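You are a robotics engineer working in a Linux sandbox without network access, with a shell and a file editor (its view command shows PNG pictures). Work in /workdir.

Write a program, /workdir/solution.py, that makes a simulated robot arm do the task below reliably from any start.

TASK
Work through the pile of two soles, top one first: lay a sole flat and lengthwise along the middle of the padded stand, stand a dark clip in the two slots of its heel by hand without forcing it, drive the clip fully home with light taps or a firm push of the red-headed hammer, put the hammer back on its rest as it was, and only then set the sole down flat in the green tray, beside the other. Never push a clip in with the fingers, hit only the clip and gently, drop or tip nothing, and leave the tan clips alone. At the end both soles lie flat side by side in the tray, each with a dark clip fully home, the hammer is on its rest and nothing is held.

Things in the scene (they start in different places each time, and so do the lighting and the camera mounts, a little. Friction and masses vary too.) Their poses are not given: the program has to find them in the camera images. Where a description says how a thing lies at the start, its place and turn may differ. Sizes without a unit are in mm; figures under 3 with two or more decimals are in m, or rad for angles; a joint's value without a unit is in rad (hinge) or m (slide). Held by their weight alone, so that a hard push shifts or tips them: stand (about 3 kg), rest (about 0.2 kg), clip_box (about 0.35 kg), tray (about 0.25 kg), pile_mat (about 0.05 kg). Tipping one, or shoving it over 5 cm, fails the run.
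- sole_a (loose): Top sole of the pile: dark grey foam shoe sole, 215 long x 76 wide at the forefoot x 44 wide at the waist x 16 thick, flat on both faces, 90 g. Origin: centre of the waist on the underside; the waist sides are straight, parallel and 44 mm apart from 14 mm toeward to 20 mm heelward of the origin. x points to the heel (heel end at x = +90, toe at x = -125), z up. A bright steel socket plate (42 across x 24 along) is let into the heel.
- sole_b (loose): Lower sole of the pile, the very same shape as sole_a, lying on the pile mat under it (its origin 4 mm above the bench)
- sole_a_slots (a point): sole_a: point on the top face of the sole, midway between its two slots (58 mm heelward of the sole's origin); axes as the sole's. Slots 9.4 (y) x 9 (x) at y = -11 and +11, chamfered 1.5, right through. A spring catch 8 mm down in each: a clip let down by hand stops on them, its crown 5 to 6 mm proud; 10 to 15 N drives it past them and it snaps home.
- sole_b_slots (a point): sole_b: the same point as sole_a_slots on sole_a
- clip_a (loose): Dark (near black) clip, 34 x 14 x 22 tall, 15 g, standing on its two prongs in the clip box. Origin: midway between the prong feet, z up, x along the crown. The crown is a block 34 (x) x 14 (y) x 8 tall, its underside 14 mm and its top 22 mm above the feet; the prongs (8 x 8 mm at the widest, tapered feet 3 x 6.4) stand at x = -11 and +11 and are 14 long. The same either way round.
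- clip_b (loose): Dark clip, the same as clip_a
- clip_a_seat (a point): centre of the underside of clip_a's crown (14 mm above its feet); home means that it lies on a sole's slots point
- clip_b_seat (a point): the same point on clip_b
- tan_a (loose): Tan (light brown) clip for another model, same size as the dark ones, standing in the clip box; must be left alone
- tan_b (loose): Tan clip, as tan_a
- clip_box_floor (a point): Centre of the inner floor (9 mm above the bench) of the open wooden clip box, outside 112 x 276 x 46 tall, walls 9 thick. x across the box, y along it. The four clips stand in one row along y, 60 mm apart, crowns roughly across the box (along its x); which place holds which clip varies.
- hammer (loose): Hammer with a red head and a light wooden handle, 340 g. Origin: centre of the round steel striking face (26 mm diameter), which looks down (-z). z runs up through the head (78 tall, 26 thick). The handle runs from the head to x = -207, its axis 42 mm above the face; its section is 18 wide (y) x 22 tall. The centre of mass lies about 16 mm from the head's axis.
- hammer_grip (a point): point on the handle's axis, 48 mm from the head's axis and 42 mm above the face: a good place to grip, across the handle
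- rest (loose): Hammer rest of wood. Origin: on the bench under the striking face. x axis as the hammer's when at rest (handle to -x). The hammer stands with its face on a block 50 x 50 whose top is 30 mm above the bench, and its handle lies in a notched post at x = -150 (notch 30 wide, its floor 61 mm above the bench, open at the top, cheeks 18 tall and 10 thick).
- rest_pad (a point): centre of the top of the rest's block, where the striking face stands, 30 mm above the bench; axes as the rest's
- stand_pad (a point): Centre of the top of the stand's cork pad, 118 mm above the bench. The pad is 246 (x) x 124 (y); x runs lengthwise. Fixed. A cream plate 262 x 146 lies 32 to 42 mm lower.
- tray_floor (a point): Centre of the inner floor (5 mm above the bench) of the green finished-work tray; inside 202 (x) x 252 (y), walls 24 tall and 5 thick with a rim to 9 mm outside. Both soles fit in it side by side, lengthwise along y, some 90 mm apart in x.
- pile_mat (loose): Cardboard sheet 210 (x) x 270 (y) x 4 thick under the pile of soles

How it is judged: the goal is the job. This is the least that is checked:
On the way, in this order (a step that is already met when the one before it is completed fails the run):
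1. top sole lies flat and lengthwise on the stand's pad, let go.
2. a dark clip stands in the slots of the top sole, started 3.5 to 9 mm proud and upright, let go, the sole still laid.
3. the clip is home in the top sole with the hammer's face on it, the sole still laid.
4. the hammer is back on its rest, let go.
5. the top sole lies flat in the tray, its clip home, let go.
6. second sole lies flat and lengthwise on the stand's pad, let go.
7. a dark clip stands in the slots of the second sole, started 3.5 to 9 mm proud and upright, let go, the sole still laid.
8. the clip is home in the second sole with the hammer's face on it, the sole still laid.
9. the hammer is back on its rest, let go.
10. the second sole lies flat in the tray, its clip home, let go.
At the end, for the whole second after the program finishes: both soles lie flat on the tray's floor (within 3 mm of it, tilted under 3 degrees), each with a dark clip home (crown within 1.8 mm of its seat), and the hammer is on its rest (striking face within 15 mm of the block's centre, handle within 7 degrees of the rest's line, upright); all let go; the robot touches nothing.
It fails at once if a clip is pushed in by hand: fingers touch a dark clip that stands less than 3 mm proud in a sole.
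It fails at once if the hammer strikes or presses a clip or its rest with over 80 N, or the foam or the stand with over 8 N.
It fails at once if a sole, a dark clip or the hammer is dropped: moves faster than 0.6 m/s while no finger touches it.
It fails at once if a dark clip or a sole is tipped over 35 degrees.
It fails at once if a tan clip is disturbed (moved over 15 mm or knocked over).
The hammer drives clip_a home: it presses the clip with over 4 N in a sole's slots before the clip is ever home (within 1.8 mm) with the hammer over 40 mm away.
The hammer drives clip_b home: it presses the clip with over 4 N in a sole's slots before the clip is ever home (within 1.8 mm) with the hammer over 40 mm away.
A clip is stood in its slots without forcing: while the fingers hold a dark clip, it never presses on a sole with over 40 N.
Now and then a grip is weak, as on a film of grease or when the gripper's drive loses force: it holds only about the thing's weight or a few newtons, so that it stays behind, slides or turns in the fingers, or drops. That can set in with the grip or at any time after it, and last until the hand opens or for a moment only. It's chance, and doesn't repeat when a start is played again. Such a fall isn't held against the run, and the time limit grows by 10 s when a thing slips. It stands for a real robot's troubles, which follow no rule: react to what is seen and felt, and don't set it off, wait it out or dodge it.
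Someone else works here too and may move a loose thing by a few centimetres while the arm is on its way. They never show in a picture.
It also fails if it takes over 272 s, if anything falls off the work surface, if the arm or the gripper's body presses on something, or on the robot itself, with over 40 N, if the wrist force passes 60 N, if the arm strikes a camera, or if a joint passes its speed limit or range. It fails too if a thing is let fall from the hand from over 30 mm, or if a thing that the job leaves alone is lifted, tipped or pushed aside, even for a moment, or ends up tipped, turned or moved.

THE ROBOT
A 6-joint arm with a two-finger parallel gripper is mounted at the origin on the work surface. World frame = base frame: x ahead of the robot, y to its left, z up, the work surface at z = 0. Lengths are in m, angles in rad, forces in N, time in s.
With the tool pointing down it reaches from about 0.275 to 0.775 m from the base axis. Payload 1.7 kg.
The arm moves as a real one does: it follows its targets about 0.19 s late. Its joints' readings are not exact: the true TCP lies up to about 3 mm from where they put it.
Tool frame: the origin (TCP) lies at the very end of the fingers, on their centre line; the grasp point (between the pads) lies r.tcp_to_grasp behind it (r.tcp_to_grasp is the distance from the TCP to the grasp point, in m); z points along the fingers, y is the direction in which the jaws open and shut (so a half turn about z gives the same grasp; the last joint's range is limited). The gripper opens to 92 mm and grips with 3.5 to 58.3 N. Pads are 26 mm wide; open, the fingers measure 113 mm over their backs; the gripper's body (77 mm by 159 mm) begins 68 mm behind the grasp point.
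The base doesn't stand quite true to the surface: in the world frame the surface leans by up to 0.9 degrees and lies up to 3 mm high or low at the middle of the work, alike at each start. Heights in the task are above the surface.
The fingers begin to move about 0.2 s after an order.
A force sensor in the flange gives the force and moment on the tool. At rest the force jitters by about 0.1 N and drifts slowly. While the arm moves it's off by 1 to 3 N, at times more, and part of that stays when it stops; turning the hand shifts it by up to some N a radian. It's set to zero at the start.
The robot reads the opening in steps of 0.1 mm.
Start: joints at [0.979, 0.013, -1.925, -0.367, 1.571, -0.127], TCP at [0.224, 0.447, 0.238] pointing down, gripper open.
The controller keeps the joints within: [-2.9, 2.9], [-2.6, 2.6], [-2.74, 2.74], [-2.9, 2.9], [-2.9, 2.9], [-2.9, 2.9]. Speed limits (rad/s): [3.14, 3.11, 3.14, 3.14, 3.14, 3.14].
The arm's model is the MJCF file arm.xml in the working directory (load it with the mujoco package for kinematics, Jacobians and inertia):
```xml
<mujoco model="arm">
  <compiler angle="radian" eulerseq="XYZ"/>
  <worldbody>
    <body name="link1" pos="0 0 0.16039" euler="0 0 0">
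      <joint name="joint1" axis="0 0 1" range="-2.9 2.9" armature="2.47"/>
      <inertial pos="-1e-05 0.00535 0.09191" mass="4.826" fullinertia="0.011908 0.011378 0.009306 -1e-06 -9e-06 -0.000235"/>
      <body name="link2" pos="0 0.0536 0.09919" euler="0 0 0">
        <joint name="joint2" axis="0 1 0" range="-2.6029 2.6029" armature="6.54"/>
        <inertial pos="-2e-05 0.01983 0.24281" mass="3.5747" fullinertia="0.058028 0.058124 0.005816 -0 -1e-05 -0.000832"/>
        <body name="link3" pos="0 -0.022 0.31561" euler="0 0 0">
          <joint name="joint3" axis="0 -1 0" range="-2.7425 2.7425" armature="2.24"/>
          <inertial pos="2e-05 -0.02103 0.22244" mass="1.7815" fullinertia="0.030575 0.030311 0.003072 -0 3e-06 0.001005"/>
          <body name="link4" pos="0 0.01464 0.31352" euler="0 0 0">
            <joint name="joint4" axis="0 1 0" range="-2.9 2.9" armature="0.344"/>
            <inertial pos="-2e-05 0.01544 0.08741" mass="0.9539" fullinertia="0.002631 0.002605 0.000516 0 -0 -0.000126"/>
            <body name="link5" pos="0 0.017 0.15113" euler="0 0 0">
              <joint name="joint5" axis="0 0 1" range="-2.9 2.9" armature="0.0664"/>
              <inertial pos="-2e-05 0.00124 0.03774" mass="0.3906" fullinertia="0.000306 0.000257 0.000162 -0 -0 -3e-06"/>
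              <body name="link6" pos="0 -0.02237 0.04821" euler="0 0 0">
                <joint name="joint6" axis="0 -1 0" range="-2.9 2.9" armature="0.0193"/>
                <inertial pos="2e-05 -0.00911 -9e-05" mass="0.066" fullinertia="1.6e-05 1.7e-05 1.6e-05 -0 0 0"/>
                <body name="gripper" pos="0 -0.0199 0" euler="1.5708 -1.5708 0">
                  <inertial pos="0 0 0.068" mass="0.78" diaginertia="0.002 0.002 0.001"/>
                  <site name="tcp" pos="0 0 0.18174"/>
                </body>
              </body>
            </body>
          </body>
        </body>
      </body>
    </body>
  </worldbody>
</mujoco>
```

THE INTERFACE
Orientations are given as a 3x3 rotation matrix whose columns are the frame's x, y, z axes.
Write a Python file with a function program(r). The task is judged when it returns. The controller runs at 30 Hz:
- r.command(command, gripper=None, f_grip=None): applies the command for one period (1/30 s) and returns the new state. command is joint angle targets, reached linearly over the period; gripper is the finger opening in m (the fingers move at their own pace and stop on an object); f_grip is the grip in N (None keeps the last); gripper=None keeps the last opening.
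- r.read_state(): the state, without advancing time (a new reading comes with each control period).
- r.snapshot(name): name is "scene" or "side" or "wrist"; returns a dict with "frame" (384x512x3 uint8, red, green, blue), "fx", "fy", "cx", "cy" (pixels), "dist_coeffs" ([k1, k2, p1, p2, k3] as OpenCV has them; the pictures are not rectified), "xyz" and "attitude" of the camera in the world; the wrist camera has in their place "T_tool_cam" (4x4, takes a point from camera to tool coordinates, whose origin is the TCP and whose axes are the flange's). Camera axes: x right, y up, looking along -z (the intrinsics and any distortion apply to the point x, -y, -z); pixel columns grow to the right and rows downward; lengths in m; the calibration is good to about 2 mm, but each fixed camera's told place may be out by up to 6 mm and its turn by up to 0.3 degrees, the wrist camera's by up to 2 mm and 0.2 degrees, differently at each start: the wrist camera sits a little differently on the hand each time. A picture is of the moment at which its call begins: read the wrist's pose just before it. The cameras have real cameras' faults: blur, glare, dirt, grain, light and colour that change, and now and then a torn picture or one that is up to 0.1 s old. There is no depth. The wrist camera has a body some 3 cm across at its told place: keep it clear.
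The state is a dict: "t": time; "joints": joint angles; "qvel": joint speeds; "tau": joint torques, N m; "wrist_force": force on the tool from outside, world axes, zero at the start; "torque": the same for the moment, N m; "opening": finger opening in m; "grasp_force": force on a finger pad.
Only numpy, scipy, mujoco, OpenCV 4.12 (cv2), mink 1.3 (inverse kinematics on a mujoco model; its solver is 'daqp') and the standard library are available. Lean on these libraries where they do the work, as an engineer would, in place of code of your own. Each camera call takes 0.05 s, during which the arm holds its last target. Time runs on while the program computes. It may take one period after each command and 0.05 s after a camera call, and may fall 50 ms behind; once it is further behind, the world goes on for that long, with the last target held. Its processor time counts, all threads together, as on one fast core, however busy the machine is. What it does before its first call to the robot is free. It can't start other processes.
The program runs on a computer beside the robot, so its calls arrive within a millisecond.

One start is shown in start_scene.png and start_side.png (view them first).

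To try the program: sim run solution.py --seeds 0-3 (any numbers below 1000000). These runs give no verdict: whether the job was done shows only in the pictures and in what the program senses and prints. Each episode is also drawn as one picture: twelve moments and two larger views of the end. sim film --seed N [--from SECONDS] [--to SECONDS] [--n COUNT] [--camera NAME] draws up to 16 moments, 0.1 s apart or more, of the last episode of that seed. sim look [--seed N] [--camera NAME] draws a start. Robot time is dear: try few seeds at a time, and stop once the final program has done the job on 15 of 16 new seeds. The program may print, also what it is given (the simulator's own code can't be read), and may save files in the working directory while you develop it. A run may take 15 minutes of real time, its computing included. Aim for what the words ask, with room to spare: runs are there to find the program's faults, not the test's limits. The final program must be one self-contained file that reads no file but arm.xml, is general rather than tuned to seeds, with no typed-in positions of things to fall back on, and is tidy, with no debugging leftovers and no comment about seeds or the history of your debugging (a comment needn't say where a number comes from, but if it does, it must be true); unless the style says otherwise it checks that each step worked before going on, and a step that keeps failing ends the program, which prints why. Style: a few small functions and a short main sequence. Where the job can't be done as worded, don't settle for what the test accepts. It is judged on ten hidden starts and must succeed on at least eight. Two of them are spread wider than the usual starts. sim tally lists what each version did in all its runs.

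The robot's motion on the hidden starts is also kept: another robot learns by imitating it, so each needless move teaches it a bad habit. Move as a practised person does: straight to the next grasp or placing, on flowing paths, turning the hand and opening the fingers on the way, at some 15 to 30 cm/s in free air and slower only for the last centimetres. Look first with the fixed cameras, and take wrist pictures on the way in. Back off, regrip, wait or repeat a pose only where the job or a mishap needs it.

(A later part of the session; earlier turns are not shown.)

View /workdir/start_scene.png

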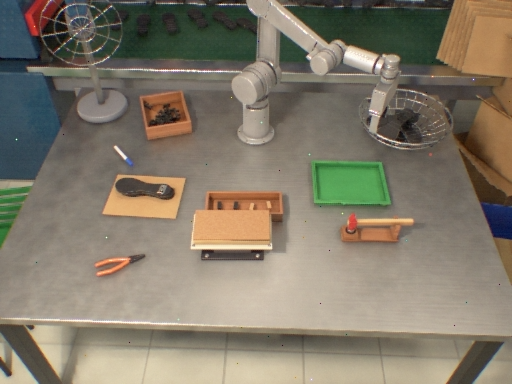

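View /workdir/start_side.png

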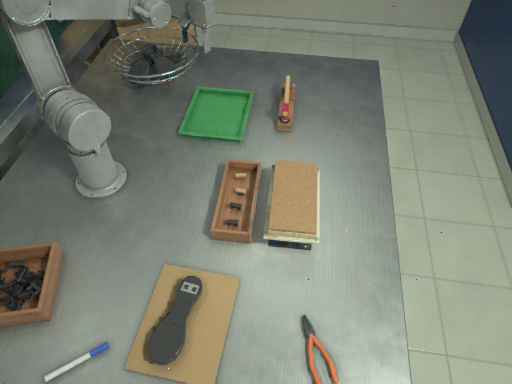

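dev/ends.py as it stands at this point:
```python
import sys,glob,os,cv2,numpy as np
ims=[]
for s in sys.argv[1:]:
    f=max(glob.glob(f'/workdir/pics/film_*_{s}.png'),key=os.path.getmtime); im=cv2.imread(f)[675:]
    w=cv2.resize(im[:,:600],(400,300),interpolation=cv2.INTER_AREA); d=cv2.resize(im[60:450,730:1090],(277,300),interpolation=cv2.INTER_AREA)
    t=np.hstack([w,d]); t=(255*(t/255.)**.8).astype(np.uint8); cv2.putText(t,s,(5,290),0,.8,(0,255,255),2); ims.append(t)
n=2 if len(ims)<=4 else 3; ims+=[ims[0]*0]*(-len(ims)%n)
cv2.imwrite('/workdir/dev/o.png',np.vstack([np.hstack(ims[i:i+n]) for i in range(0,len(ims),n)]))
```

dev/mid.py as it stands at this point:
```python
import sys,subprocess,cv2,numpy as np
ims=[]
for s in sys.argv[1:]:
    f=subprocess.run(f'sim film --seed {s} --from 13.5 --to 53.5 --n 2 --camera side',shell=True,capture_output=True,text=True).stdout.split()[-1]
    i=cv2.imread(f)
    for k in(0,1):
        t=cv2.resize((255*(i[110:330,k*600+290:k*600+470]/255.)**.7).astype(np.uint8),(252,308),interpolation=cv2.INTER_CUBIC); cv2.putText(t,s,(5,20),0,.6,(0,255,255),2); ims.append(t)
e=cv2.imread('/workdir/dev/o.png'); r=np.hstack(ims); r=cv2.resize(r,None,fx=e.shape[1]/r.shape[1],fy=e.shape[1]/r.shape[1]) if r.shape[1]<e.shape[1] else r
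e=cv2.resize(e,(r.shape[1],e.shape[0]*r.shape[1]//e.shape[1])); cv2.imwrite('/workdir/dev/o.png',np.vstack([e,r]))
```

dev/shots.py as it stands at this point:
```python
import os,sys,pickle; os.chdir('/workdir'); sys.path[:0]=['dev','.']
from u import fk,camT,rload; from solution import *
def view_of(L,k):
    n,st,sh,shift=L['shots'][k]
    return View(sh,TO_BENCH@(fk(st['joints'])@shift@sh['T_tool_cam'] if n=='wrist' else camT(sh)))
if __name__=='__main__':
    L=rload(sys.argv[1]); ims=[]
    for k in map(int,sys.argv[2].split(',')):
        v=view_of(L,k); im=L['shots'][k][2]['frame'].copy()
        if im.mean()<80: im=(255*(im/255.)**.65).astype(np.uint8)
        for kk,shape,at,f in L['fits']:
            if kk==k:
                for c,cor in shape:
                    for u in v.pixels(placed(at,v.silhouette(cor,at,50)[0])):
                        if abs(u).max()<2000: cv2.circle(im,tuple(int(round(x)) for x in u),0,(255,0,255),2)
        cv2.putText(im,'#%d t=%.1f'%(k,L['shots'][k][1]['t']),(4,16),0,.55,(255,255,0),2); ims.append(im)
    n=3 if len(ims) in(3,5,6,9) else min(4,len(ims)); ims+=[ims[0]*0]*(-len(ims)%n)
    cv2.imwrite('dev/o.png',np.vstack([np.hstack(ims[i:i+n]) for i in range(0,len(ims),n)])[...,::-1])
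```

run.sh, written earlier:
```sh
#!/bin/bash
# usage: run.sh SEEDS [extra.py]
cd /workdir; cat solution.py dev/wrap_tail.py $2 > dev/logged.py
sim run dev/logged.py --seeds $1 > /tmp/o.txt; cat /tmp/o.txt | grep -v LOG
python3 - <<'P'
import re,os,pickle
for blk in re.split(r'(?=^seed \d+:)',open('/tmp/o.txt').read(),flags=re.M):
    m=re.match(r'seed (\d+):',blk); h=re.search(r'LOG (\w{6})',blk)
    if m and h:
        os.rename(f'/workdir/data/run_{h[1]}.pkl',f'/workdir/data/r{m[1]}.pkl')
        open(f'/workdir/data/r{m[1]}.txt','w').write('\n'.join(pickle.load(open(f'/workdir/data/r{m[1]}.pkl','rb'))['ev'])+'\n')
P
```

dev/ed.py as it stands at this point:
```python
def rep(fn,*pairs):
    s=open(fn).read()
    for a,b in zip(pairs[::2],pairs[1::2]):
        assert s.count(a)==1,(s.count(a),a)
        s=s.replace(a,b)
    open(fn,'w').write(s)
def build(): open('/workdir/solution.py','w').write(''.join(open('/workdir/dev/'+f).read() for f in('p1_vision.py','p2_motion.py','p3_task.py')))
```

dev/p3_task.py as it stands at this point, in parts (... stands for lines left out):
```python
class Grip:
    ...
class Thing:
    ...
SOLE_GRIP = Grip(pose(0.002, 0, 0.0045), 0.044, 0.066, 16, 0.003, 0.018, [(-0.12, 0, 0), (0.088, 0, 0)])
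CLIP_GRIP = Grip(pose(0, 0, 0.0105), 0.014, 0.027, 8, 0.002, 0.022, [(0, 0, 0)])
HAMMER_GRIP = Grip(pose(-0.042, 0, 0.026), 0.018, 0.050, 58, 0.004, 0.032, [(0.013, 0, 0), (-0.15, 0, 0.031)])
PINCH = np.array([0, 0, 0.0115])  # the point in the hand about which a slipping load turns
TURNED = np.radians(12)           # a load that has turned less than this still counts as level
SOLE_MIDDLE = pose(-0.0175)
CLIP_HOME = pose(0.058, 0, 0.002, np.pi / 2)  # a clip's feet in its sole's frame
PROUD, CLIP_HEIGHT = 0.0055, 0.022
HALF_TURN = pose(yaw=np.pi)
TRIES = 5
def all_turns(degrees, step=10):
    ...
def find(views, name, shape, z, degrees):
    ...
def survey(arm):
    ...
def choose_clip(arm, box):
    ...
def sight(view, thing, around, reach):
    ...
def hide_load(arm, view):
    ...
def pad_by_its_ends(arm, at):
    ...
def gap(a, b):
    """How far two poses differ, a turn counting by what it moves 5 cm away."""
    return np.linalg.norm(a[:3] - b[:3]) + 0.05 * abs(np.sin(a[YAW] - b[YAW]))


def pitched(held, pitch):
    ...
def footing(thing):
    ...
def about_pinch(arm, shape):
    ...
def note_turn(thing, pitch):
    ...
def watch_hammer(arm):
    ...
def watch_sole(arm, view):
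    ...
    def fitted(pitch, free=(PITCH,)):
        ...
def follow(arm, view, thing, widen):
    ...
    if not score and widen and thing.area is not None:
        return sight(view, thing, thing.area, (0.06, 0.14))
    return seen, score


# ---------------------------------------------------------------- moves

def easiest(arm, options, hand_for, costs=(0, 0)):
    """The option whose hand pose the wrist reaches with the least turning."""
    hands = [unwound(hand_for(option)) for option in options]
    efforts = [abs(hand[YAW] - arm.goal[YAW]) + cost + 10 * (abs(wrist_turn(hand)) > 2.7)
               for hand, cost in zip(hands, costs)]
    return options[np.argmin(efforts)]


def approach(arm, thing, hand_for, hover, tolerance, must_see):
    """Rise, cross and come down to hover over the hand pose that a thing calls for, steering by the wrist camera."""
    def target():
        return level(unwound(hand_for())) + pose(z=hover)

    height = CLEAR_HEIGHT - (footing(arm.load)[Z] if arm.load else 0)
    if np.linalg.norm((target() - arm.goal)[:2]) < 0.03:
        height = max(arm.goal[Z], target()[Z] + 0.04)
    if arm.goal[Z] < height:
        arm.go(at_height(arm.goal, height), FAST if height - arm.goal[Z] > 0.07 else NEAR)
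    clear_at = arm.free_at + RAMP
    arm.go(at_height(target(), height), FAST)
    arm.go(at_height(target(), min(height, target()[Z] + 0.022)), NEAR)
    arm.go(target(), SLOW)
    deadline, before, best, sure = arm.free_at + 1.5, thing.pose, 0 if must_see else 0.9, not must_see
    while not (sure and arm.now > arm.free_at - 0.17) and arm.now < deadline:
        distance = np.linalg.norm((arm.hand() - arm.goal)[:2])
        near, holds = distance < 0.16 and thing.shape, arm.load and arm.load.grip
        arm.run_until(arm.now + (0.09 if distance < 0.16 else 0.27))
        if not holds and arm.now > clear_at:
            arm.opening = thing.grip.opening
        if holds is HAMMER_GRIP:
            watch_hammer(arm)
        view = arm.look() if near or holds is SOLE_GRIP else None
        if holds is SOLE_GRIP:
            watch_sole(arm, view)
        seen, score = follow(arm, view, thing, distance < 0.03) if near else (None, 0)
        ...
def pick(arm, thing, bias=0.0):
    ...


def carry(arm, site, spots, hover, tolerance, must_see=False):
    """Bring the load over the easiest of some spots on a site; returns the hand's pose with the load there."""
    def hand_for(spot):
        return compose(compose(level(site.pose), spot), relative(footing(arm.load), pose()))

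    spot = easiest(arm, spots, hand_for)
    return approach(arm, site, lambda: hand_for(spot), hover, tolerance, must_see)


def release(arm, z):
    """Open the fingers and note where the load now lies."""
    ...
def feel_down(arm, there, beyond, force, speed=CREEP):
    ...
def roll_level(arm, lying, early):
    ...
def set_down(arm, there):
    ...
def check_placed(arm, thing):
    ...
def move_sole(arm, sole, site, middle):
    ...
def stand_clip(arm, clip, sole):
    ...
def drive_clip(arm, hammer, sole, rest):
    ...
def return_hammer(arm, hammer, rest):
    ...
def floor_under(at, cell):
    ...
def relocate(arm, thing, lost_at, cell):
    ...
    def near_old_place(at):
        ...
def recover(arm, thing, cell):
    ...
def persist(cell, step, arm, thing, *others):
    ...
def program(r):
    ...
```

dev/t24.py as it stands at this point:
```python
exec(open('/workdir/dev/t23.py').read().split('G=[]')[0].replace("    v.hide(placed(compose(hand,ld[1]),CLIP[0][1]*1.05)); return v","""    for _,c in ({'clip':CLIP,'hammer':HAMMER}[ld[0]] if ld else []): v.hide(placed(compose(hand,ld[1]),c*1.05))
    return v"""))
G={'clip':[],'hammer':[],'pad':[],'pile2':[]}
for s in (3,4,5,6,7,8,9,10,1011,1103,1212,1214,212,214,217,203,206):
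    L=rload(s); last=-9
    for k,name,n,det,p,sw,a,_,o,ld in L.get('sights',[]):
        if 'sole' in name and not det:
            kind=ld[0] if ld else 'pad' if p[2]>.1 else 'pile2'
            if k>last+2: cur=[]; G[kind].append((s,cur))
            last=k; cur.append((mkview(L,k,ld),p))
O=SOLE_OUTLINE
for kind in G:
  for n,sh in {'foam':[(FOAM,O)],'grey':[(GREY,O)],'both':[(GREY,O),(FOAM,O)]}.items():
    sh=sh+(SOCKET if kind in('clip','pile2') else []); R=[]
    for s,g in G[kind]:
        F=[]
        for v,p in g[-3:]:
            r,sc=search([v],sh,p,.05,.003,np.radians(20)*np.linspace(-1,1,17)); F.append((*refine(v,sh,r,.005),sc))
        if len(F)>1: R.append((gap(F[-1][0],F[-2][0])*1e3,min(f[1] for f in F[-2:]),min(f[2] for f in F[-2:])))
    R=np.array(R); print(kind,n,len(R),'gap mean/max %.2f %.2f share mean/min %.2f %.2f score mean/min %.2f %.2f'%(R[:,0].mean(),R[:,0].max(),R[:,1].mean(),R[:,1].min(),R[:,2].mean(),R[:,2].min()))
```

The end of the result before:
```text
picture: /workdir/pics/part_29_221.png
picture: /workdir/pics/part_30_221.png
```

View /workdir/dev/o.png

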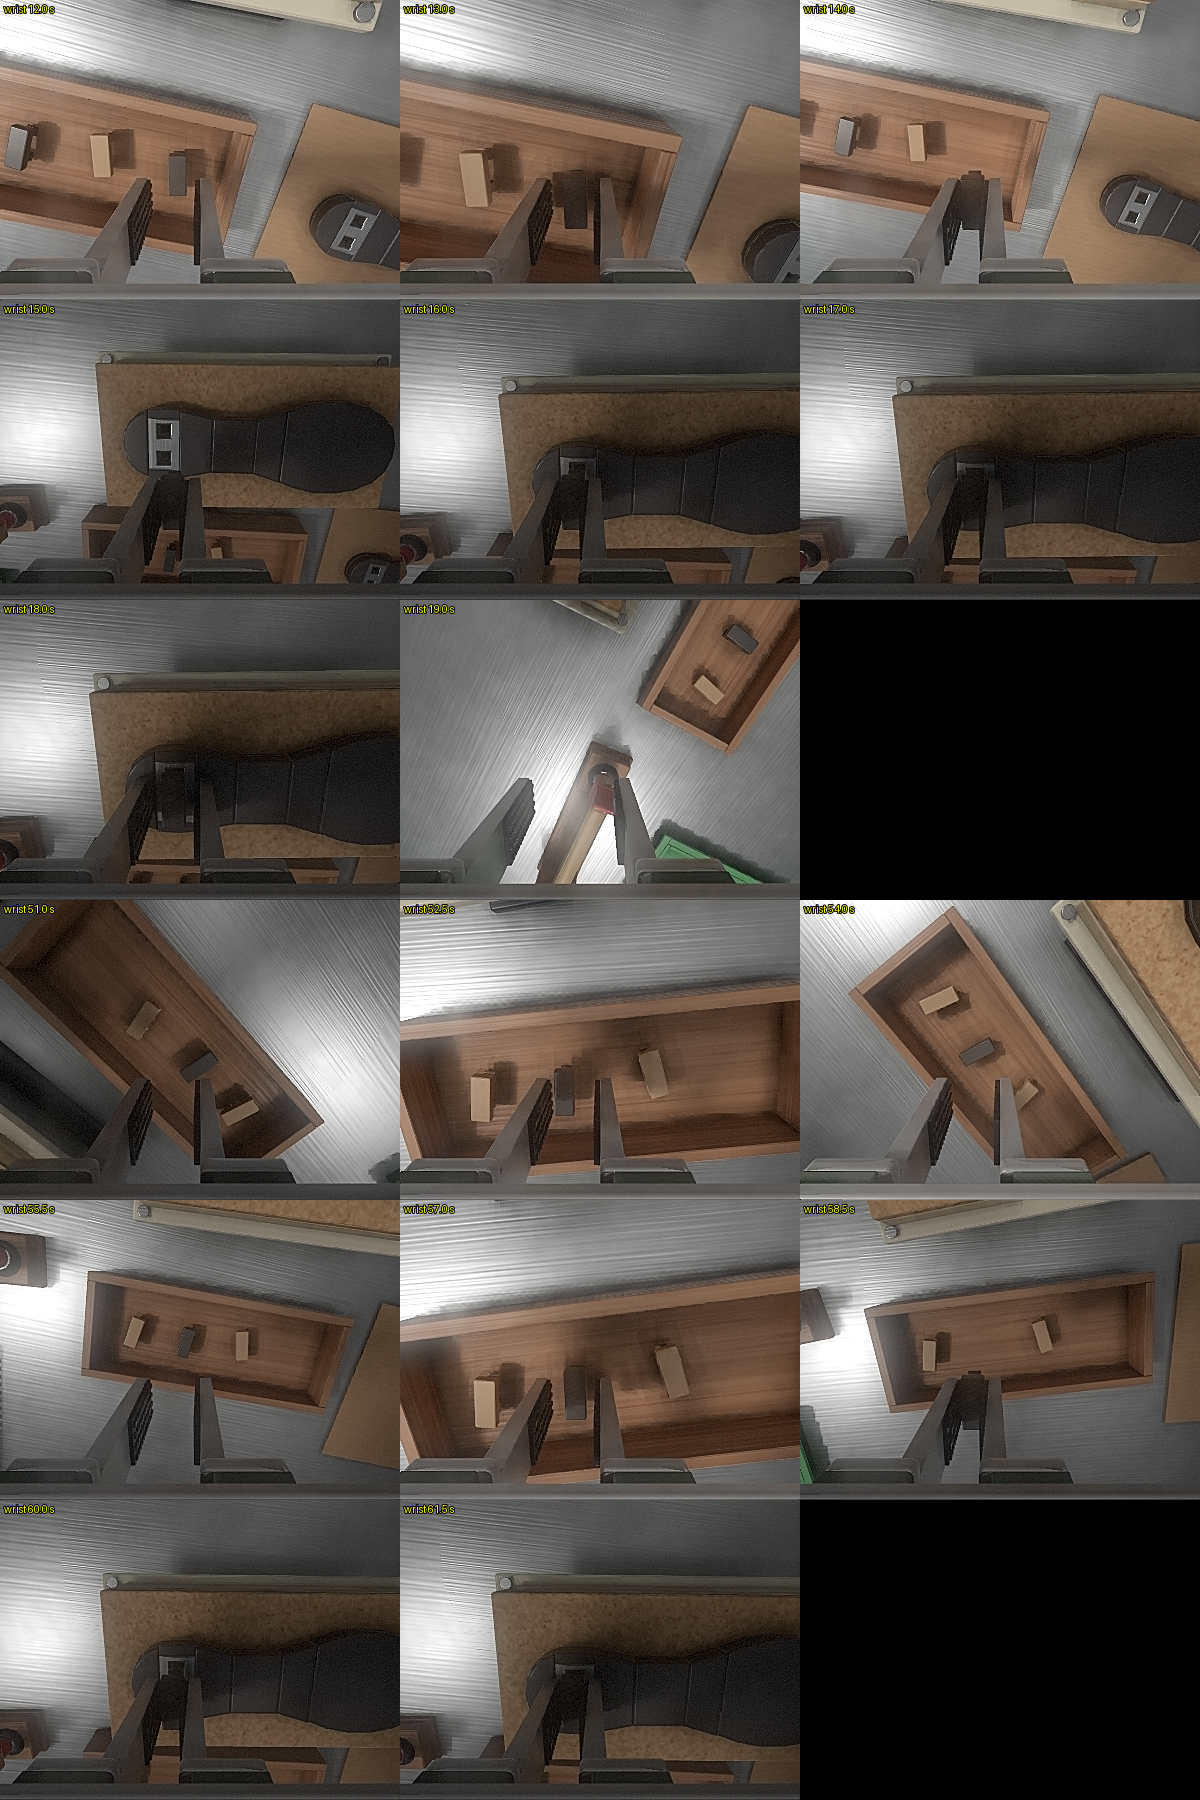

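```bash
cd /workdir && export OMP_NUM_THREADS=1 OPENBLAS_NUM_THREADS=1; cat > dev/clip2.py <<'E'

def _program(r):
    arm = Arm(r); cell = survey(arm); rows = []
    for view in (arm.look("scene"), arm.look("side")):
        at, _ = search([view], BOX, cell.box.pose, 0.04, 0.004, np.radians([-4, 0, 4]))
        rows.append([search([view], CLIP, compose(at, pose(y=y)), 0.018, 0.003, all_turns(180, 20)) for y in (-0.09, -0.03, 0.03, 0.09)])
    for a, b in zip(*rows): _ev('%s %.2f %s %.2f' % (_f(a[0]), a[1], _f(b[0]), b[1]))
    best = sorted(zip(*rows), key=lambda p: -p[0][1] - p[1][1])[:2]
    for k, yaw in ((1, -1.57), (0, -1.57)):
        clip = Thing("clip", CLIP, best[k][1][0], 90, CLIP_GRIP, reach=0.021, area=at)
        arm.go(at_height(arm.goal, .2), FAST); arm.go(pose(*cell.pad.pose[:2], .2, yaw), FAST); arm.go(at_height(arm.goal, .125), FAST); arm.settle()
        turn = easiest(arm, [pose(), HALF_TURN], lambda turn: level(clip.pose) + turn); _ev('> pick clip' + _f(clip.pose))
        try: approach(arm, clip, lambda: compose(clip.pose, CLIP_GRIP.tcp) + turn, .022, .002, True)
        except Mishap as m: print(m)
        arm.settle()
E
dev/run.sh 221 dev/clip2.py; cut -c1-130 data/r221.txt
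```

```text
seed 221: ran (17.1 s, 0.07 s of it while the program computed)
  peaks (forces smoothed over 0.04 s; joint_speed as a share of its limit): {'wrist_N': 1.45, 'joint_speed': 0.53}; upsets: ['stand was moved 17 mm at 2.7 s']
  printed:
seed 221 drawn, picture: /workdir/pics/film_122_221.png
1 run
  0.22 (538.4 -82.9 9.0 y2.6 p0.0) 0.74 (533.4 -81.9 9.0 y22.6 p0.0) 0.72
  0.22 (535.7 -26.0 9.0 y162.6 p0.0) 0.13 (536.7 -31.0 9.0 y2.6 p0.0) 0.52
  0.22 (527.0 40.0 9.0 y2.6 p0.0) 0.75 (525.0 32.0 9.0 y42.6 p0.0) 0.61
  0.22 (515.3 90.9 9.0 y2.6 p0.0) 0.12 (525.3 82.9 9.0 y142.6 p0.0) 0.53
  3.73 > pick clip(525.0 32.0 9.0 y42.6 p0.0)
  4.77    #4 sight clip (520.1 46.9 9.0 y-5.3 p0.0) s0.79 f0.79 ok  hand (597.7 7.8 173.3 y-118.3 p0.0)
  4.92    #5 sight clip (520.1 46.8 9.0 y-3.8 p0.0) s0.86 f0.80 ok  hand (560.4 18.9 172.5 y-128.2 p0.0)
  5.07    #6 sight clip (519.9 46.6 9.0 y-2.9 p0.0) s0.90 f0.77 ok  hand (536.5 26.1 164.3 y-134.7 p0.0)
  5.22    #7 sight clip (520.1 46.7 9.0 y-2.9 p0.0) s0.91 f0.77 ok  hand (529.2 28.5 145.9 y-135.6 p0.0)
  5.37    #8 sight clip (520.3 46.7 9.0 y-0.8 p0.0) s0.90 f0.73 ok  hand (528.0 29.1 119.3 y-129.3 p0.0)
  5.52    #9 sight clip (520.4 48.5 9.0 y-4.1 p0.0) s0.82 f0.69 ok  hand (527.4 29.5 92.5 y-117.7 p0.0)
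  5.67    #10 sight clip (520.2 46.2 9.0 y-6.9 p0.0) s0.79 f0.71 ok  hand (526.7 30.1 71.7 y-104.6 p0.0)
  5.82    #11 sight clip (520.2 45.9 9.0 y-5.7 p0.0) s0.73 f0.73 ok  hand (526.6 30.6 60.6 y-91.6 p0.0)
  5.97    #12 sight clip (520.3 46.1 9.0 y-2.7 p0.0) s0.52 f0.66 NO  hand (526.9 31.2 53.8 y-78.6 p0.0)
  5.97    #12 sight clip (533.7 -76.8 9.0 y16.0 p0.0) s0.88 f0.63 ok  hand (526.9 31.2 53.8 y-78.6 p0.0)
  6.12    #13 sight clip (505.2 42.9 9.0 y-101.3 p0.0) s0.42 f0.07 NO  hand (526.6 31.8 48.5 y-66.3 p0.0)
  6.12    #13 sight clip (533.3 -75.3 9.0 y16.3 p0.0) s0.87 f0.69 ok  hand (526.6 31.8 48.5 y-66.3 p0.0)
  6.27    #14 sight clip (532.1 -75.9 9.0 y16.6 p0.0) s0.87 f0.63 ok  hand (526.5 32.2 46.2 y-54.9 p0.0)
  6.42    #15 sight clip (531.8 -76.4 9.0 y18.8 p0.0) s0.90 f0.61 ok  hand (526.6 32.2 46.1 y-44.7 p0.0)
  6.57    #16 sight clip (533.3 -75.8 9.0 y18.8 p0.0) s0.90 f0.65 ok  hand (526.4 32.2 46.0 y-38.4 p0.0)
  6.72    #17 sight clip (533.2 -75.8 9.0 y18.0 p0.0) s0.90 f0.65 ok  hand (526.0 30.3 45.5 y-36.3 p0.0)
  6.87    #18 sight clip (533.2 -75.9 9.0 y17.8 p0.0) s0.89 f0.67 ok  hand (524.5 26.5 43.3 y-35.4 p0.0)
  7.02    #19 sight clip (533.1 -75.9 9.0 y17.5 p0.0) s0.90 f0.66 ok  hand (524.1 22.3 42.1 y-34.4 p0.0)
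  7.17    #20 sight clip (533.2 -75.9 9.0 y16.6 p0.0) s0.89 f0.72 ok  hand (524.0 18.2 41.4 y-33.9 p0.0)
  7.32    #21 sight clip (533.1 -75.8 9.0 y17.1 p0.0) s0.89 f0.69 ok  hand (523.9 14.2 40.9 y-34.0 p0.0)
 13.00 > pick clip(533.4 -81.9 9.0 y22.6 p0.0)
 14.03    #22 sight clip (530.2 -75.9 9.0 y13.4 p0.0) s0.87 f0.89 ok  hand (617.1 -46.9 173.6 y-123.4 p0.0)
 14.18    #23 sight clip (530.2 -76.1 9.0 y14.8 p0.0) s0.88 f0.89 ok  hand (585.2 -59.4 173.6 y-136.2 p0.0)
 14.33    #24 sight clip (530.6 -76.1 9.0 y16.2 p0.0) s0.90 f0.87 ok  hand (557.2 -70.7 171.9 y-147.7 p0.0)
 14.48    #25 sight clip (530.5 -75.9 9.0 y16.1 p0.0) s0.91 f0.88 ok  hand (540.4 -76.6 160.7 y-155.9 p0.0)
 14.63    #26 sight clip (530.6 -75.8 9.0 y14.8 p0.0) s0.92 f0.90 ok  hand (535.4 -76.4 140.6 y-161.3 p0.0)
 14.78    #27 sight clip (530.4 -76.0 9.0 y15.8 p0.0) s0.91 f0.83 ok  hand (533.4 -75.9 113.2 y-163.7 p0.0)
 14.93    #28 sight clip (530.3 -76.2 9.0 y15.5 p0.0) s0.91 f0.85 ok  hand (533.0 -75.8 87.3 y-164.0 p0.0)
 15.08    #29 sight clip (529.9 -76.1 9.0 y14.5 p0.0) s0.90 f0.83 ok  hand (532.7 -75.7 68.7 y-164.1 p0.0)
```

```bash
cd /workdir/dev && export OMP_NUM_THREADS=1 OPENBLAS_NUM_THREADS=1; python3 - <<'E'
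from ed import *
rep('p3_task.py',
'''def easiest(arm, options, hand_for, costs=(0, 0)):
    """The option whose hand pose the wrist reaches with the least turning."""
    hands = [unwound(hand_for(option)) for option in options]
    efforts = [abs(hand[YAW] - arm.goal[YAW]) + cost + 10 * (abs(wrist_turn(hand)) > 2.7)
''','''def easiest(arm, thing, options, hand_for, costs=(0, 0)):
    """The option that needs the least turning and leaves the wrist room to correct for the thing's true turn."""
    hands, limit = [unwound(hand_for(option)) for option in options], 2.7 - 0.7 * np.radians(thing.swing)
    efforts = [abs(hand[YAW] - arm.goal[YAW]) + cost + 10 * (abs(wrist_turn(hand)) > limit)
''',
'easiest(arm, [pose(), HALF_TURN]','easiest(arm, thing, [pose(), HALF_TURN]',
'easiest(arm, spots','easiest(arm, site, spots',
'0.05 * abs(np.sin(a[YAW] - b[YAW]))','0.1 * abs(np.sin((a[YAW] - b[YAW]) / 2))',
'follow(arm, view, thing, distance < 0.03)','follow(arm, view, thing, distance < 0.03 and not best)',
'reach=0.021, area','reach=0.033, area')
build()
E
sed -i 's/easiest(arm, \[/easiest(arm, clip, [/; s/reach=0.021/reach=0.033/' clip2.py; cd ..; dev/run.sh 221 dev/clip2.py; cut -c1-130 data/r221.txt | tail -n +5
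cat > dev/t25.py <<'E'
exec(open('/workdir/dev/t24.py').read().split("G={")[0].replace("exec(open('/workdir/dev/t23.py')","exec(open('/workdir/dev/t23.py')"))
n=bad=lost=0
for s in (3,4,5,6,7,8,9,10,1011,1103,1212,1214,212,214,217):
    L=rload(s)
    for k,name,_,det,p,sw,a,_,o,ld in L.get('sights',[]):
        if name=='clip' and np.isscalar(a[1]) and a[1]==.021:
            v=mkview(L,k,ld); T=Thing('clip',CLIP,p,90,CLIP_GRIP); x,y=sight(v,T,p,.021),sight(v,T,p,.033); n+=1
            if y[1] and (not x[1] or gap(x[0],y[0])>.003): bad+=1; print(s,k,'new',(y[0]-p)[:2]*1e3,round(y[1],2),round(x[1],2))
            if x[1] and not y[1]: lost+=1
print(n,bad,lost)
E
python3 dev/t25.py
```

```text
seed 221: ran (14.42 s, 0.16 s of it while the program computed)
  peaks (forces smoothed over 0.04 s; joint_speed as a share of its limit): {'wrist_N': 1.22, 'joint_speed': 0.56}; upsets: ['stand was moved 17 mm at 2.8 s']
  printed:
seed 221 drawn, picture: /workdir/pics/film_123_221.png
1 run
  3.83 > pick clip(525.0 32.0 9.0 y42.6 p0.0)
  4.86    #4 sight clip (519.6 46.6 9.0 y-6.1 p0.0) s0.85 f0.85 ok  hand (655.2 -9.4 173.6 y-56.5 p0.0)
  5.01    #5 sight clip (514.7 40.2 9.0 y-0.5 p0.0) s0.76 f0.68 ok  hand (638.2 -4.3 173.7 y-43.7 p0.0)
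  5.16    #6 sight clip (520.3 46.2 9.0 y-2.1 p0.0) s0.68 f0.71 ok  hand (621.5 0.6 173.7 y-30.9 p0.0)
  5.31    #7 sight clip (522.9 46.4 9.0 y-5.9 p0.0) s0.83 f0.72 ok  hand (604.7 5.6 173.7 y-18.0 p0.0)
  5.46    #8 sight clip (522.5 47.7 9.0 y-5.6 p0.0) s0.82 f0.74 ok  hand (587.9 10.6 173.7 y-5.1 p0.0)
  5.61    #9 sight clip (521.8 46.4 9.0 y-5.4 p0.0) s0.85 f0.77 ok  hand (571.0 15.6 173.7 y7.7 p0.0)
  5.76    #10 sight clip (521.4 46.5 9.0 y-4.2 p0.0) s0.88 f0.82 ok  hand (554.2 21.0 173.7 y18.9 p0.0)
  5.91    #11 sight clip (521.2 46.7 9.0 y-4.0 p0.0) s0.89 f0.81 ok  hand (538.6 27.6 172.1 y24.0 p0.0)
  6.06    #12 sight clip (521.3 46.5 9.0 y-4.6 p0.0) s0.89 f0.85 ok  hand (529.2 33.7 162.6 y20.4 p0.0)
  6.21    #13 sight clip (521.3 46.3 9.0 y-3.7 p0.0) s0.88 f0.82 ok  hand (526.4 38.2 141.9 y10.8 p0.0)
  6.36    #14 sight clip (521.5 46.3 9.0 y-4.8 p0.0) s0.89 f0.83 ok  hand (524.9 41.5 114.3 y1.6 p0.0)
  6.51    #15 sight clip (521.7 46.2 9.0 y-6.2 p0.0) s0.90 f0.76 ok  hand (524.4 43.1 88.3 y-3.0 p0.0)
  6.66    #16 sight clip (522.0 46.5 9.0 y-4.8 p0.0) s0.91 f0.73 ok  hand (523.9 43.3 69.2 y-4.2 p0.0)
  9.84 > pick clip(533.4 -81.9 9.0 y22.6 p0.0)
 10.88    #17 sight clip (532.6 -76.2 9.0 y12.4 p0.0) s0.89 f0.78 ok  hand (649.9 -37.4 173.5 y-56.1 p0.0)
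 11.03    #18 sight clip (532.6 -76.2 9.0 y13.2 p0.0) s0.89 f0.75 ok  hand (630.8 -44.7 173.6 y-43.4 p0.0)
 11.18    #19 sight clip (532.7 -75.9 9.0 y13.3 p0.0) s0.90 f0.82 ok  hand (612.1 -52.0 173.6 y-30.6 p0.0)
 11.32    #20 sight clip (532.0 -74.8 9.0 y16.3 p0.0) s0.85 f0.73 ok  hand (593.1 -58.6 173.6 y-19.2 p0.0)
 11.47    #21 sight clip (530.6 -76.3 9.0 y14.2 p0.0) s0.86 f0.85 ok  hand (573.8 -63.5 173.6 y-10.2 p0.0)
 11.62    #22 sight clip (532.0 -75.9 9.0 y15.1 p0.0) s0.86 f0.83 ok  hand (555.1 -68.7 173.3 y-0.6 p0.0)
 11.78    #23 sight clip (531.7 -75.9 9.0 y16.0 p0.0) s0.89 f0.83 ok  hand (541.4 -73.8 167.9 y8.0 p0.0)
 11.93    #24 sight clip (531.7 -75.8 9.0 y15.2 p0.0) s0.89 f0.87 ok  hand (536.5 -76.3 152.8 y12.0 p0.0)
 12.07    #25 sight clip (532.0 -76.0 9.0 y15.4 p0.0) s0.90 f0.78 ok  hand (535.4 -76.7 126.8 y13.3 p0.0)
 12.22    #26 sight clip (532.3 -75.9 9.0 y14.7 p0.0) s0.91 f0.80 ok  hand (534.8 -76.7 99.5 y14.4 p0.0)
 12.38    #27 sight clip (532.4 -76.0 9.0 y14.3 p0.0) s0.89 f0.79 ok  hand (534.1 -76.6 76.6 y15.1 p0.0)
Traceback (most recent call last):
  File "/workdir/dev/t25.py", line 6, in <module>
    if name=='clip' and np.isscalar(a[1]) and a[1]==.021:
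                                    ~^^^
IndexError: tuple index out of range
```

```bash
cd /workdir && export OMP_NUM_THREADS=1 OPENBLAS_NUM_THREADS=1; sed -i "s/if name=='clip' and .*:/if name=='clip' and (len(a)<2 or np.isscalar(a[1]) and a[1]==.021):/" dev/t25.py; python3 dev/t25.py
```

```text
216 0 0
```

```bash
cd /workdir && awk 'length>120' solution.py; md5sum solution.py; sim run solution.py --seeds 223-226 | grep -v drawn; python3 dev/ends.py 223 224 225 226; python3 dev/mid.py 223 224 225 226
```

View /workdir/dev/o.png

```text
3756b2081d27210cb5e3dcb50637b8ff  solution.py
seed 223: ran (75.53 s, 0.19 s of it while the program computed)
  peaks (forces smoothed over 0.04 s; joint_speed as a share of its limit): {'wrist_N': 21.93, 'joint_speed': 0.62}; upsets: ['stand was moved 23 mm at 5.6 s']
seed 224: ran (75.82 s, 0.43 s of it while the program computed)
  peaks (forces smoothed over 0.04 s; joint_speed as a share of its limit): {'wrist_N': 20.34, 'joint_speed': 0.61}
seed 225: ran (81.34 s, 0.44 s of it while the program computed)
  peaks (forces smoothed over 0.04 s; joint_speed as a share of its limit): {'wrist_N': 21.24, 'joint_speed': 0.64}; upsets: ['stand was moved 20 mm at 7.2 s']
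  printed:
    the hammer slipped out of the fingers; trying again
seed 226: ran (80.0 s, 0.28 s of it while the program computed)
  peaks (forces smoothed over 0.04 s; joint_speed as a share of its limit): {'wrist_N': 21.93, 'joint_speed': 0.65}; upsets: ['stand was moved 32 mm at 7.2 s']
  printed:
    the top sole slipped out of the fingers; trying again
4 run
```

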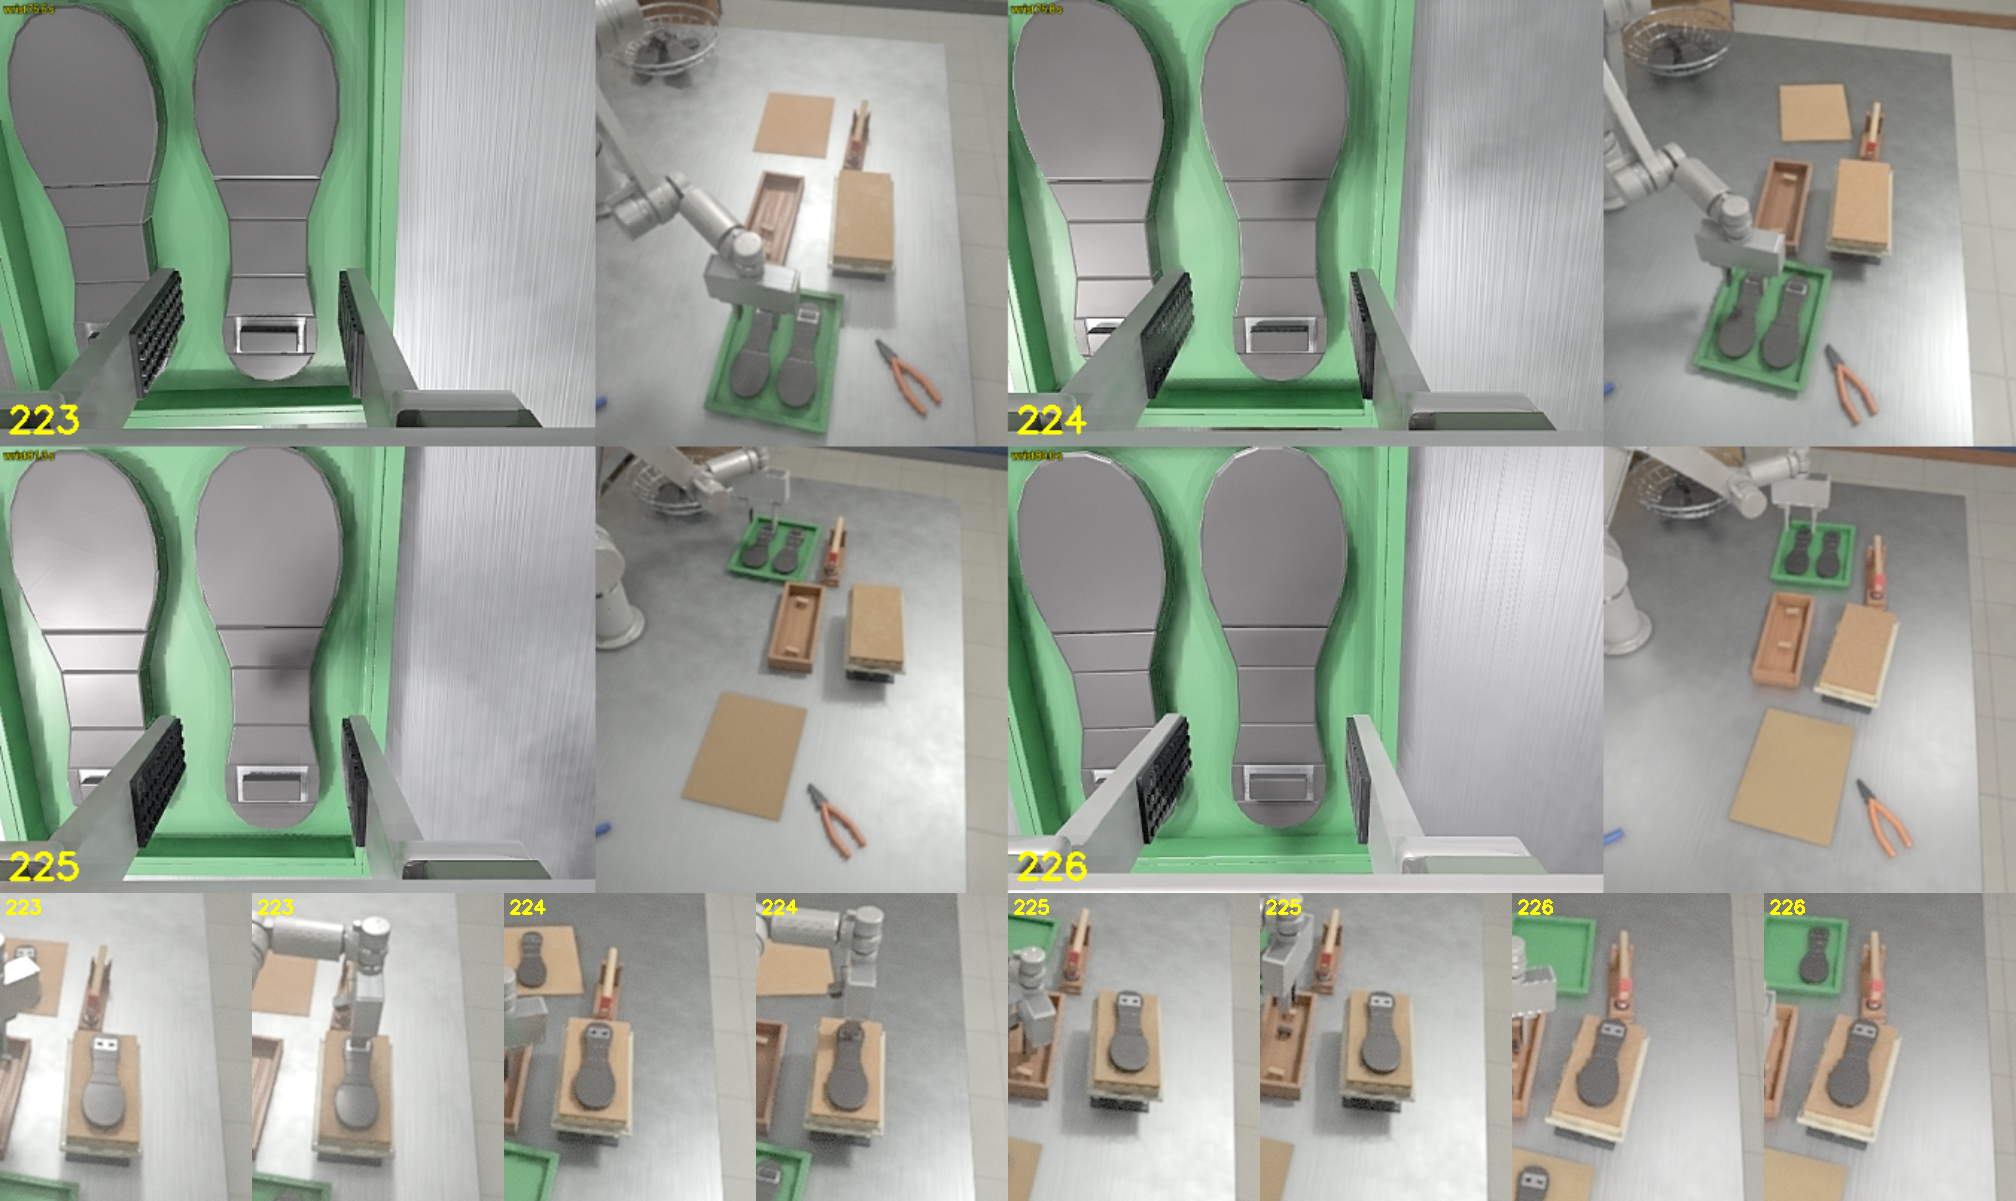

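```bash
cd /workdir && sim run solution.py --seeds 227-230 | grep -v drawn; python3 dev/ends.py 227 228 229 230; python3 dev/mid.py 227 228 229 230
```

View /workdir/dev/o.png

```text
seed 227: ran (74.79 s, 0.17 s of it while the program computed)
  peaks (forces smoothed over 0.04 s; joint_speed as a share of its limit): {'wrist_N': 21.48, 'joint_speed': 0.6}; upsets: ['stand was moved 24 mm at 5.9 s']
seed 228: ran (74.29 s, 0.14 s of it while the program computed)
  peaks (forces smoothed over 0.04 s; joint_speed as a share of its limit): {'wrist_N': 21.16, 'joint_speed': 0.62}
seed 229: ran (75.3 s, 0.1 s of it while the program computed)
  peaks (forces smoothed over 0.04 s; joint_speed as a share of its limit): {'wrist_N': 20.87, 'joint_speed': 0.59}
seed 230: ran (73.52 s, 0.12 s of it while the program computed)
  peaks (forces smoothed over 0.04 s; joint_speed as a share of its limit): {'wrist_N': 22.19, 'joint_speed': 0.63}
4 run
```

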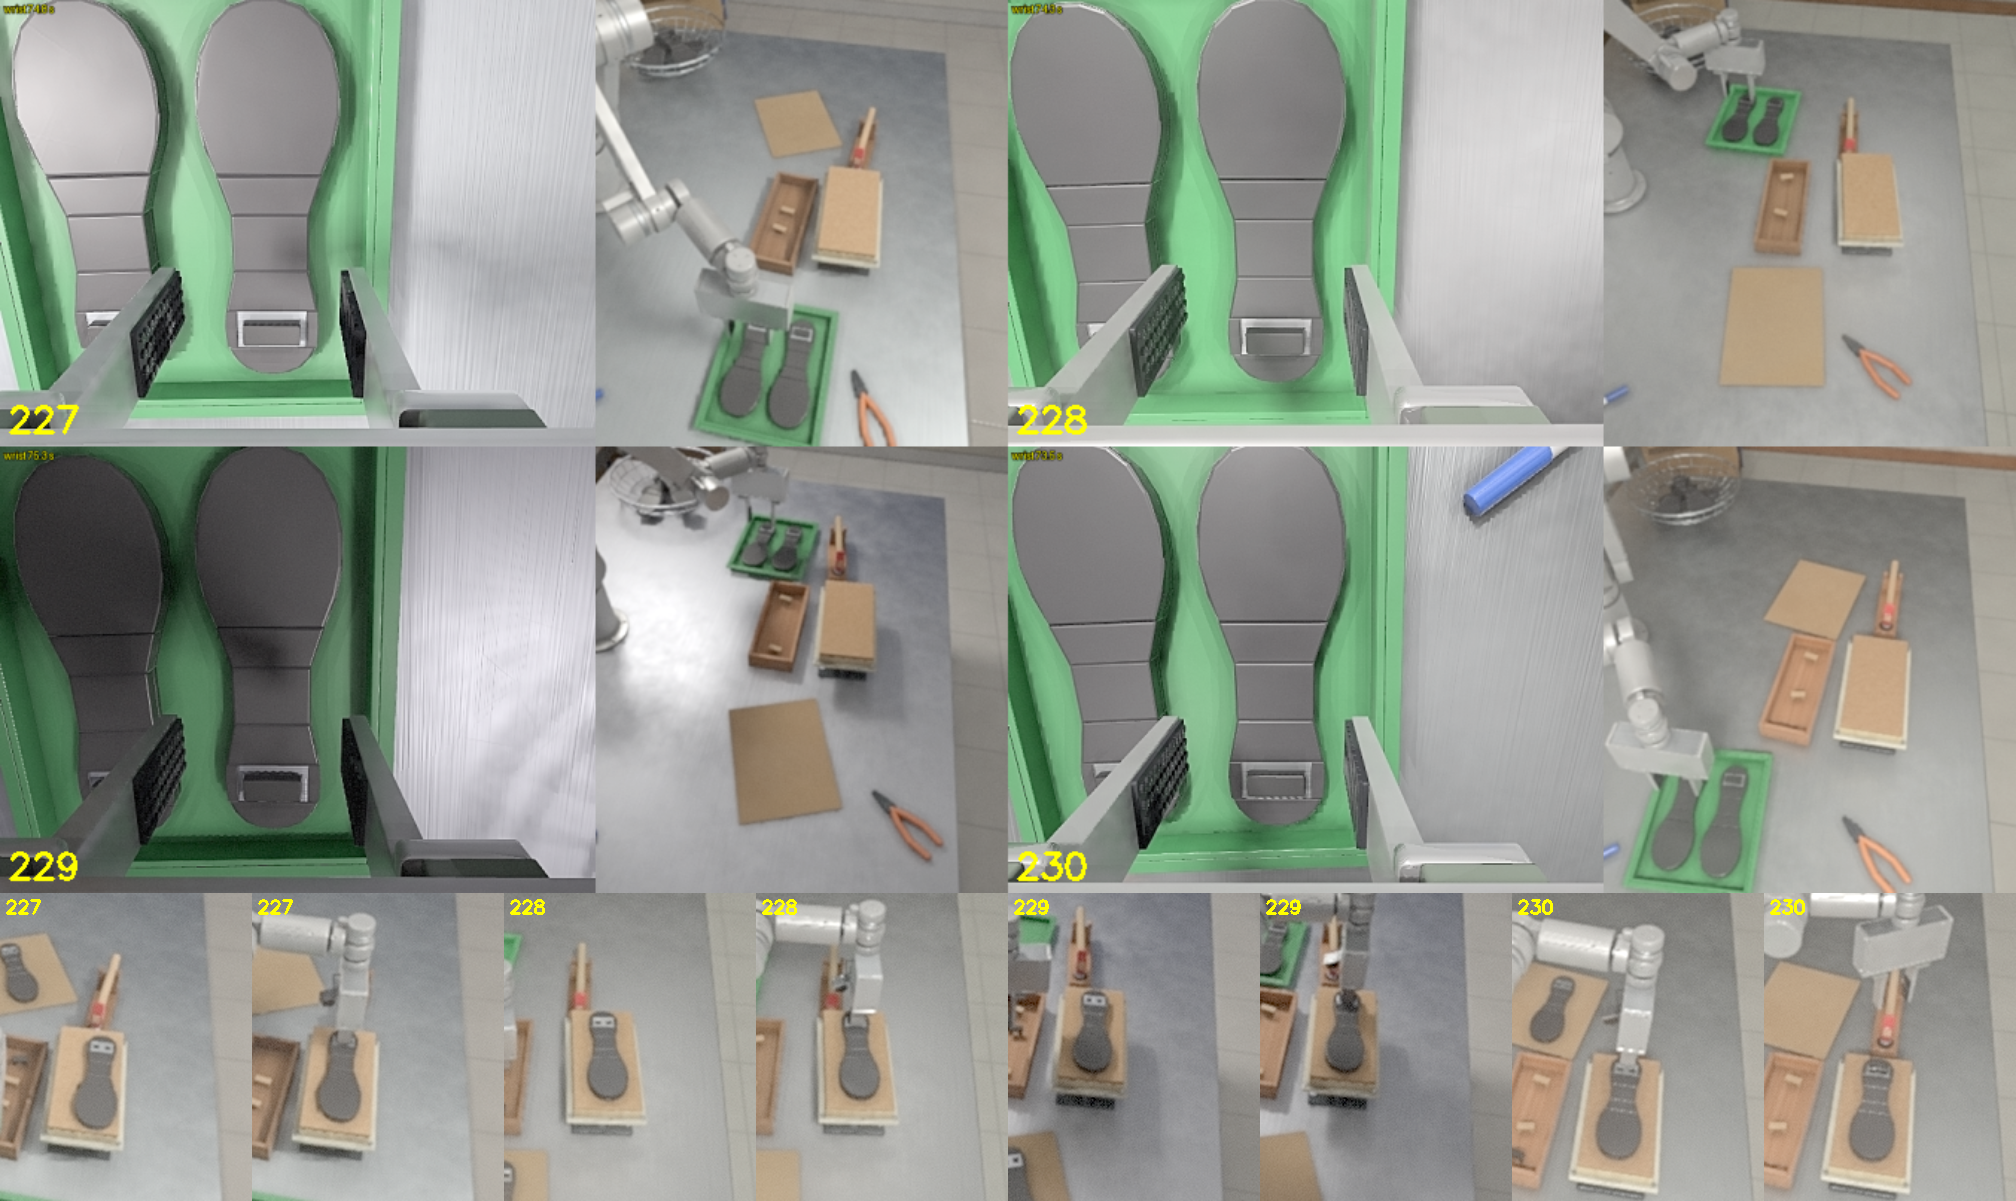

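```bash
cd /workdir && export OMP_NUM_THREADS=1 OPENBLAS_NUM_THREADS=1; dev/run.sh 227 dev/short.py | grep -v drawn; grep -E "pad|check|lower|held" data/r227.txt; python3 dev/shots.py 227 $(grep "sight pad" data/r227.txt | sed 's/.*#\([0-9]*\) .*/\1/' | paste -sd,)
```

View /workdir/dev/o.png

```text
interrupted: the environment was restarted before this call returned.
```

```text
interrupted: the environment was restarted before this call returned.
```

Call bash:
```json
{"restart": true}
```

```bash
cd /workdir; md5sum solution.py; wc -l solution.py; python3 -c "import ast;ast.parse(open('solution.py').read());print('parses')"; grep -n -i -E "seed|debug|pickle|open\(|print\(" solution.py; ls -la data/r227.* 2>&1; pgrep -af "sim run"; timeout 30 sim tally | tail -25
```

```text
3756b2081d27210cb5e3dcb50637b8ff  solution.py
762 solution.py
parses
743:            print(f"{mishap}; trying again")
759:        print("Stopped:", mishap)
-rw-r--r-- 1 agent agent 4974376 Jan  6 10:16 data/r227.pkl
-rw-r--r-- 1 agent agent    4076 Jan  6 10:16 data/r227.txt
versions 1-21: 96 runs
version 22, solution.py: 4 runs, on seeds 212-215; peak wrist force 22 N, highest fall 2 mm, largest shift of a thing to be left alone 0 mm
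version 23, dev/logged.py: 2 runs, on seeds 212,214; peak wrist force 21 N, highest fall 0 mm, largest shift of a thing to be left alone 0 mm
version 24, dev/logged.py: 6 runs, on seeds 103,203,206,212,214-215; peak wrist force 6 N, highest fall 0 mm, largest shift of a thing to be left alone 0 mm
version 25, dev/logged.py: 2 runs, on seeds 212,214; peak wrist force 10 N, highest fall 26 mm, largest shift of a thing to be left alone 2 mm
version 26, dev/logged.py: 2 runs, on seeds 212,214; peak wrist force 21 N, highest fall 0 mm, largest shift of a thing to be left alone 0 mm
version 27, solution.py: 4 runs, on seeds 216-219; peak wrist force 22 N, highest fall 2 mm, largest shift of a thing to be left alone 0 mm
version 28, dev/logged.py: 1 runs, on seeds 217; peak wrist force 6 N, highest fall 0 mm, largest shift of a thing to be left alone 0 mm
version 29, solution.py: 4 runs, on seeds 217,220-222; peak wrist force 22 N, highest fall 2 mm, largest shift of a thing to be left alone 0 mm
version 30, dev/logged.py: 1 runs, on seeds 221; peak wrist force 1 N, highest fall 0 mm, largest shift of a thing to be left alone 0 mm
version 31, dev/logged.py: 1 runs, on seeds 221; peak wrist force 1 N, highest fall 0 mm, largest shift of a thing to be left alone 0 mm
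version 32, solution.py as it stands: 8 runs, on seeds 223-230; peak wrist force 22 N, highest fall 2 mm, largest shift of a thing to be left alone 0 mm
version 33, dev/logged.py: 1 runs, on seeds 227; peak wrist force 9 N, highest fall 0 mm, largest shift of a thing to be left alone 0 mm
```

```bash
cd /workdir && grep -E "pad|check|lower" data/r227.txt | cut -c1-135; timeout 30 sim tally --help 2>&1 | head -12
```

```bash
cd /workdir; timeout 240 sim run solution.py --seeds 231-234 | grep -v drawn; python3 dev/ends.py 231 232 233 234 && timeout 60 python3 dev/mid.py 231 232 233 234
```

View /workdir/dev/o.png

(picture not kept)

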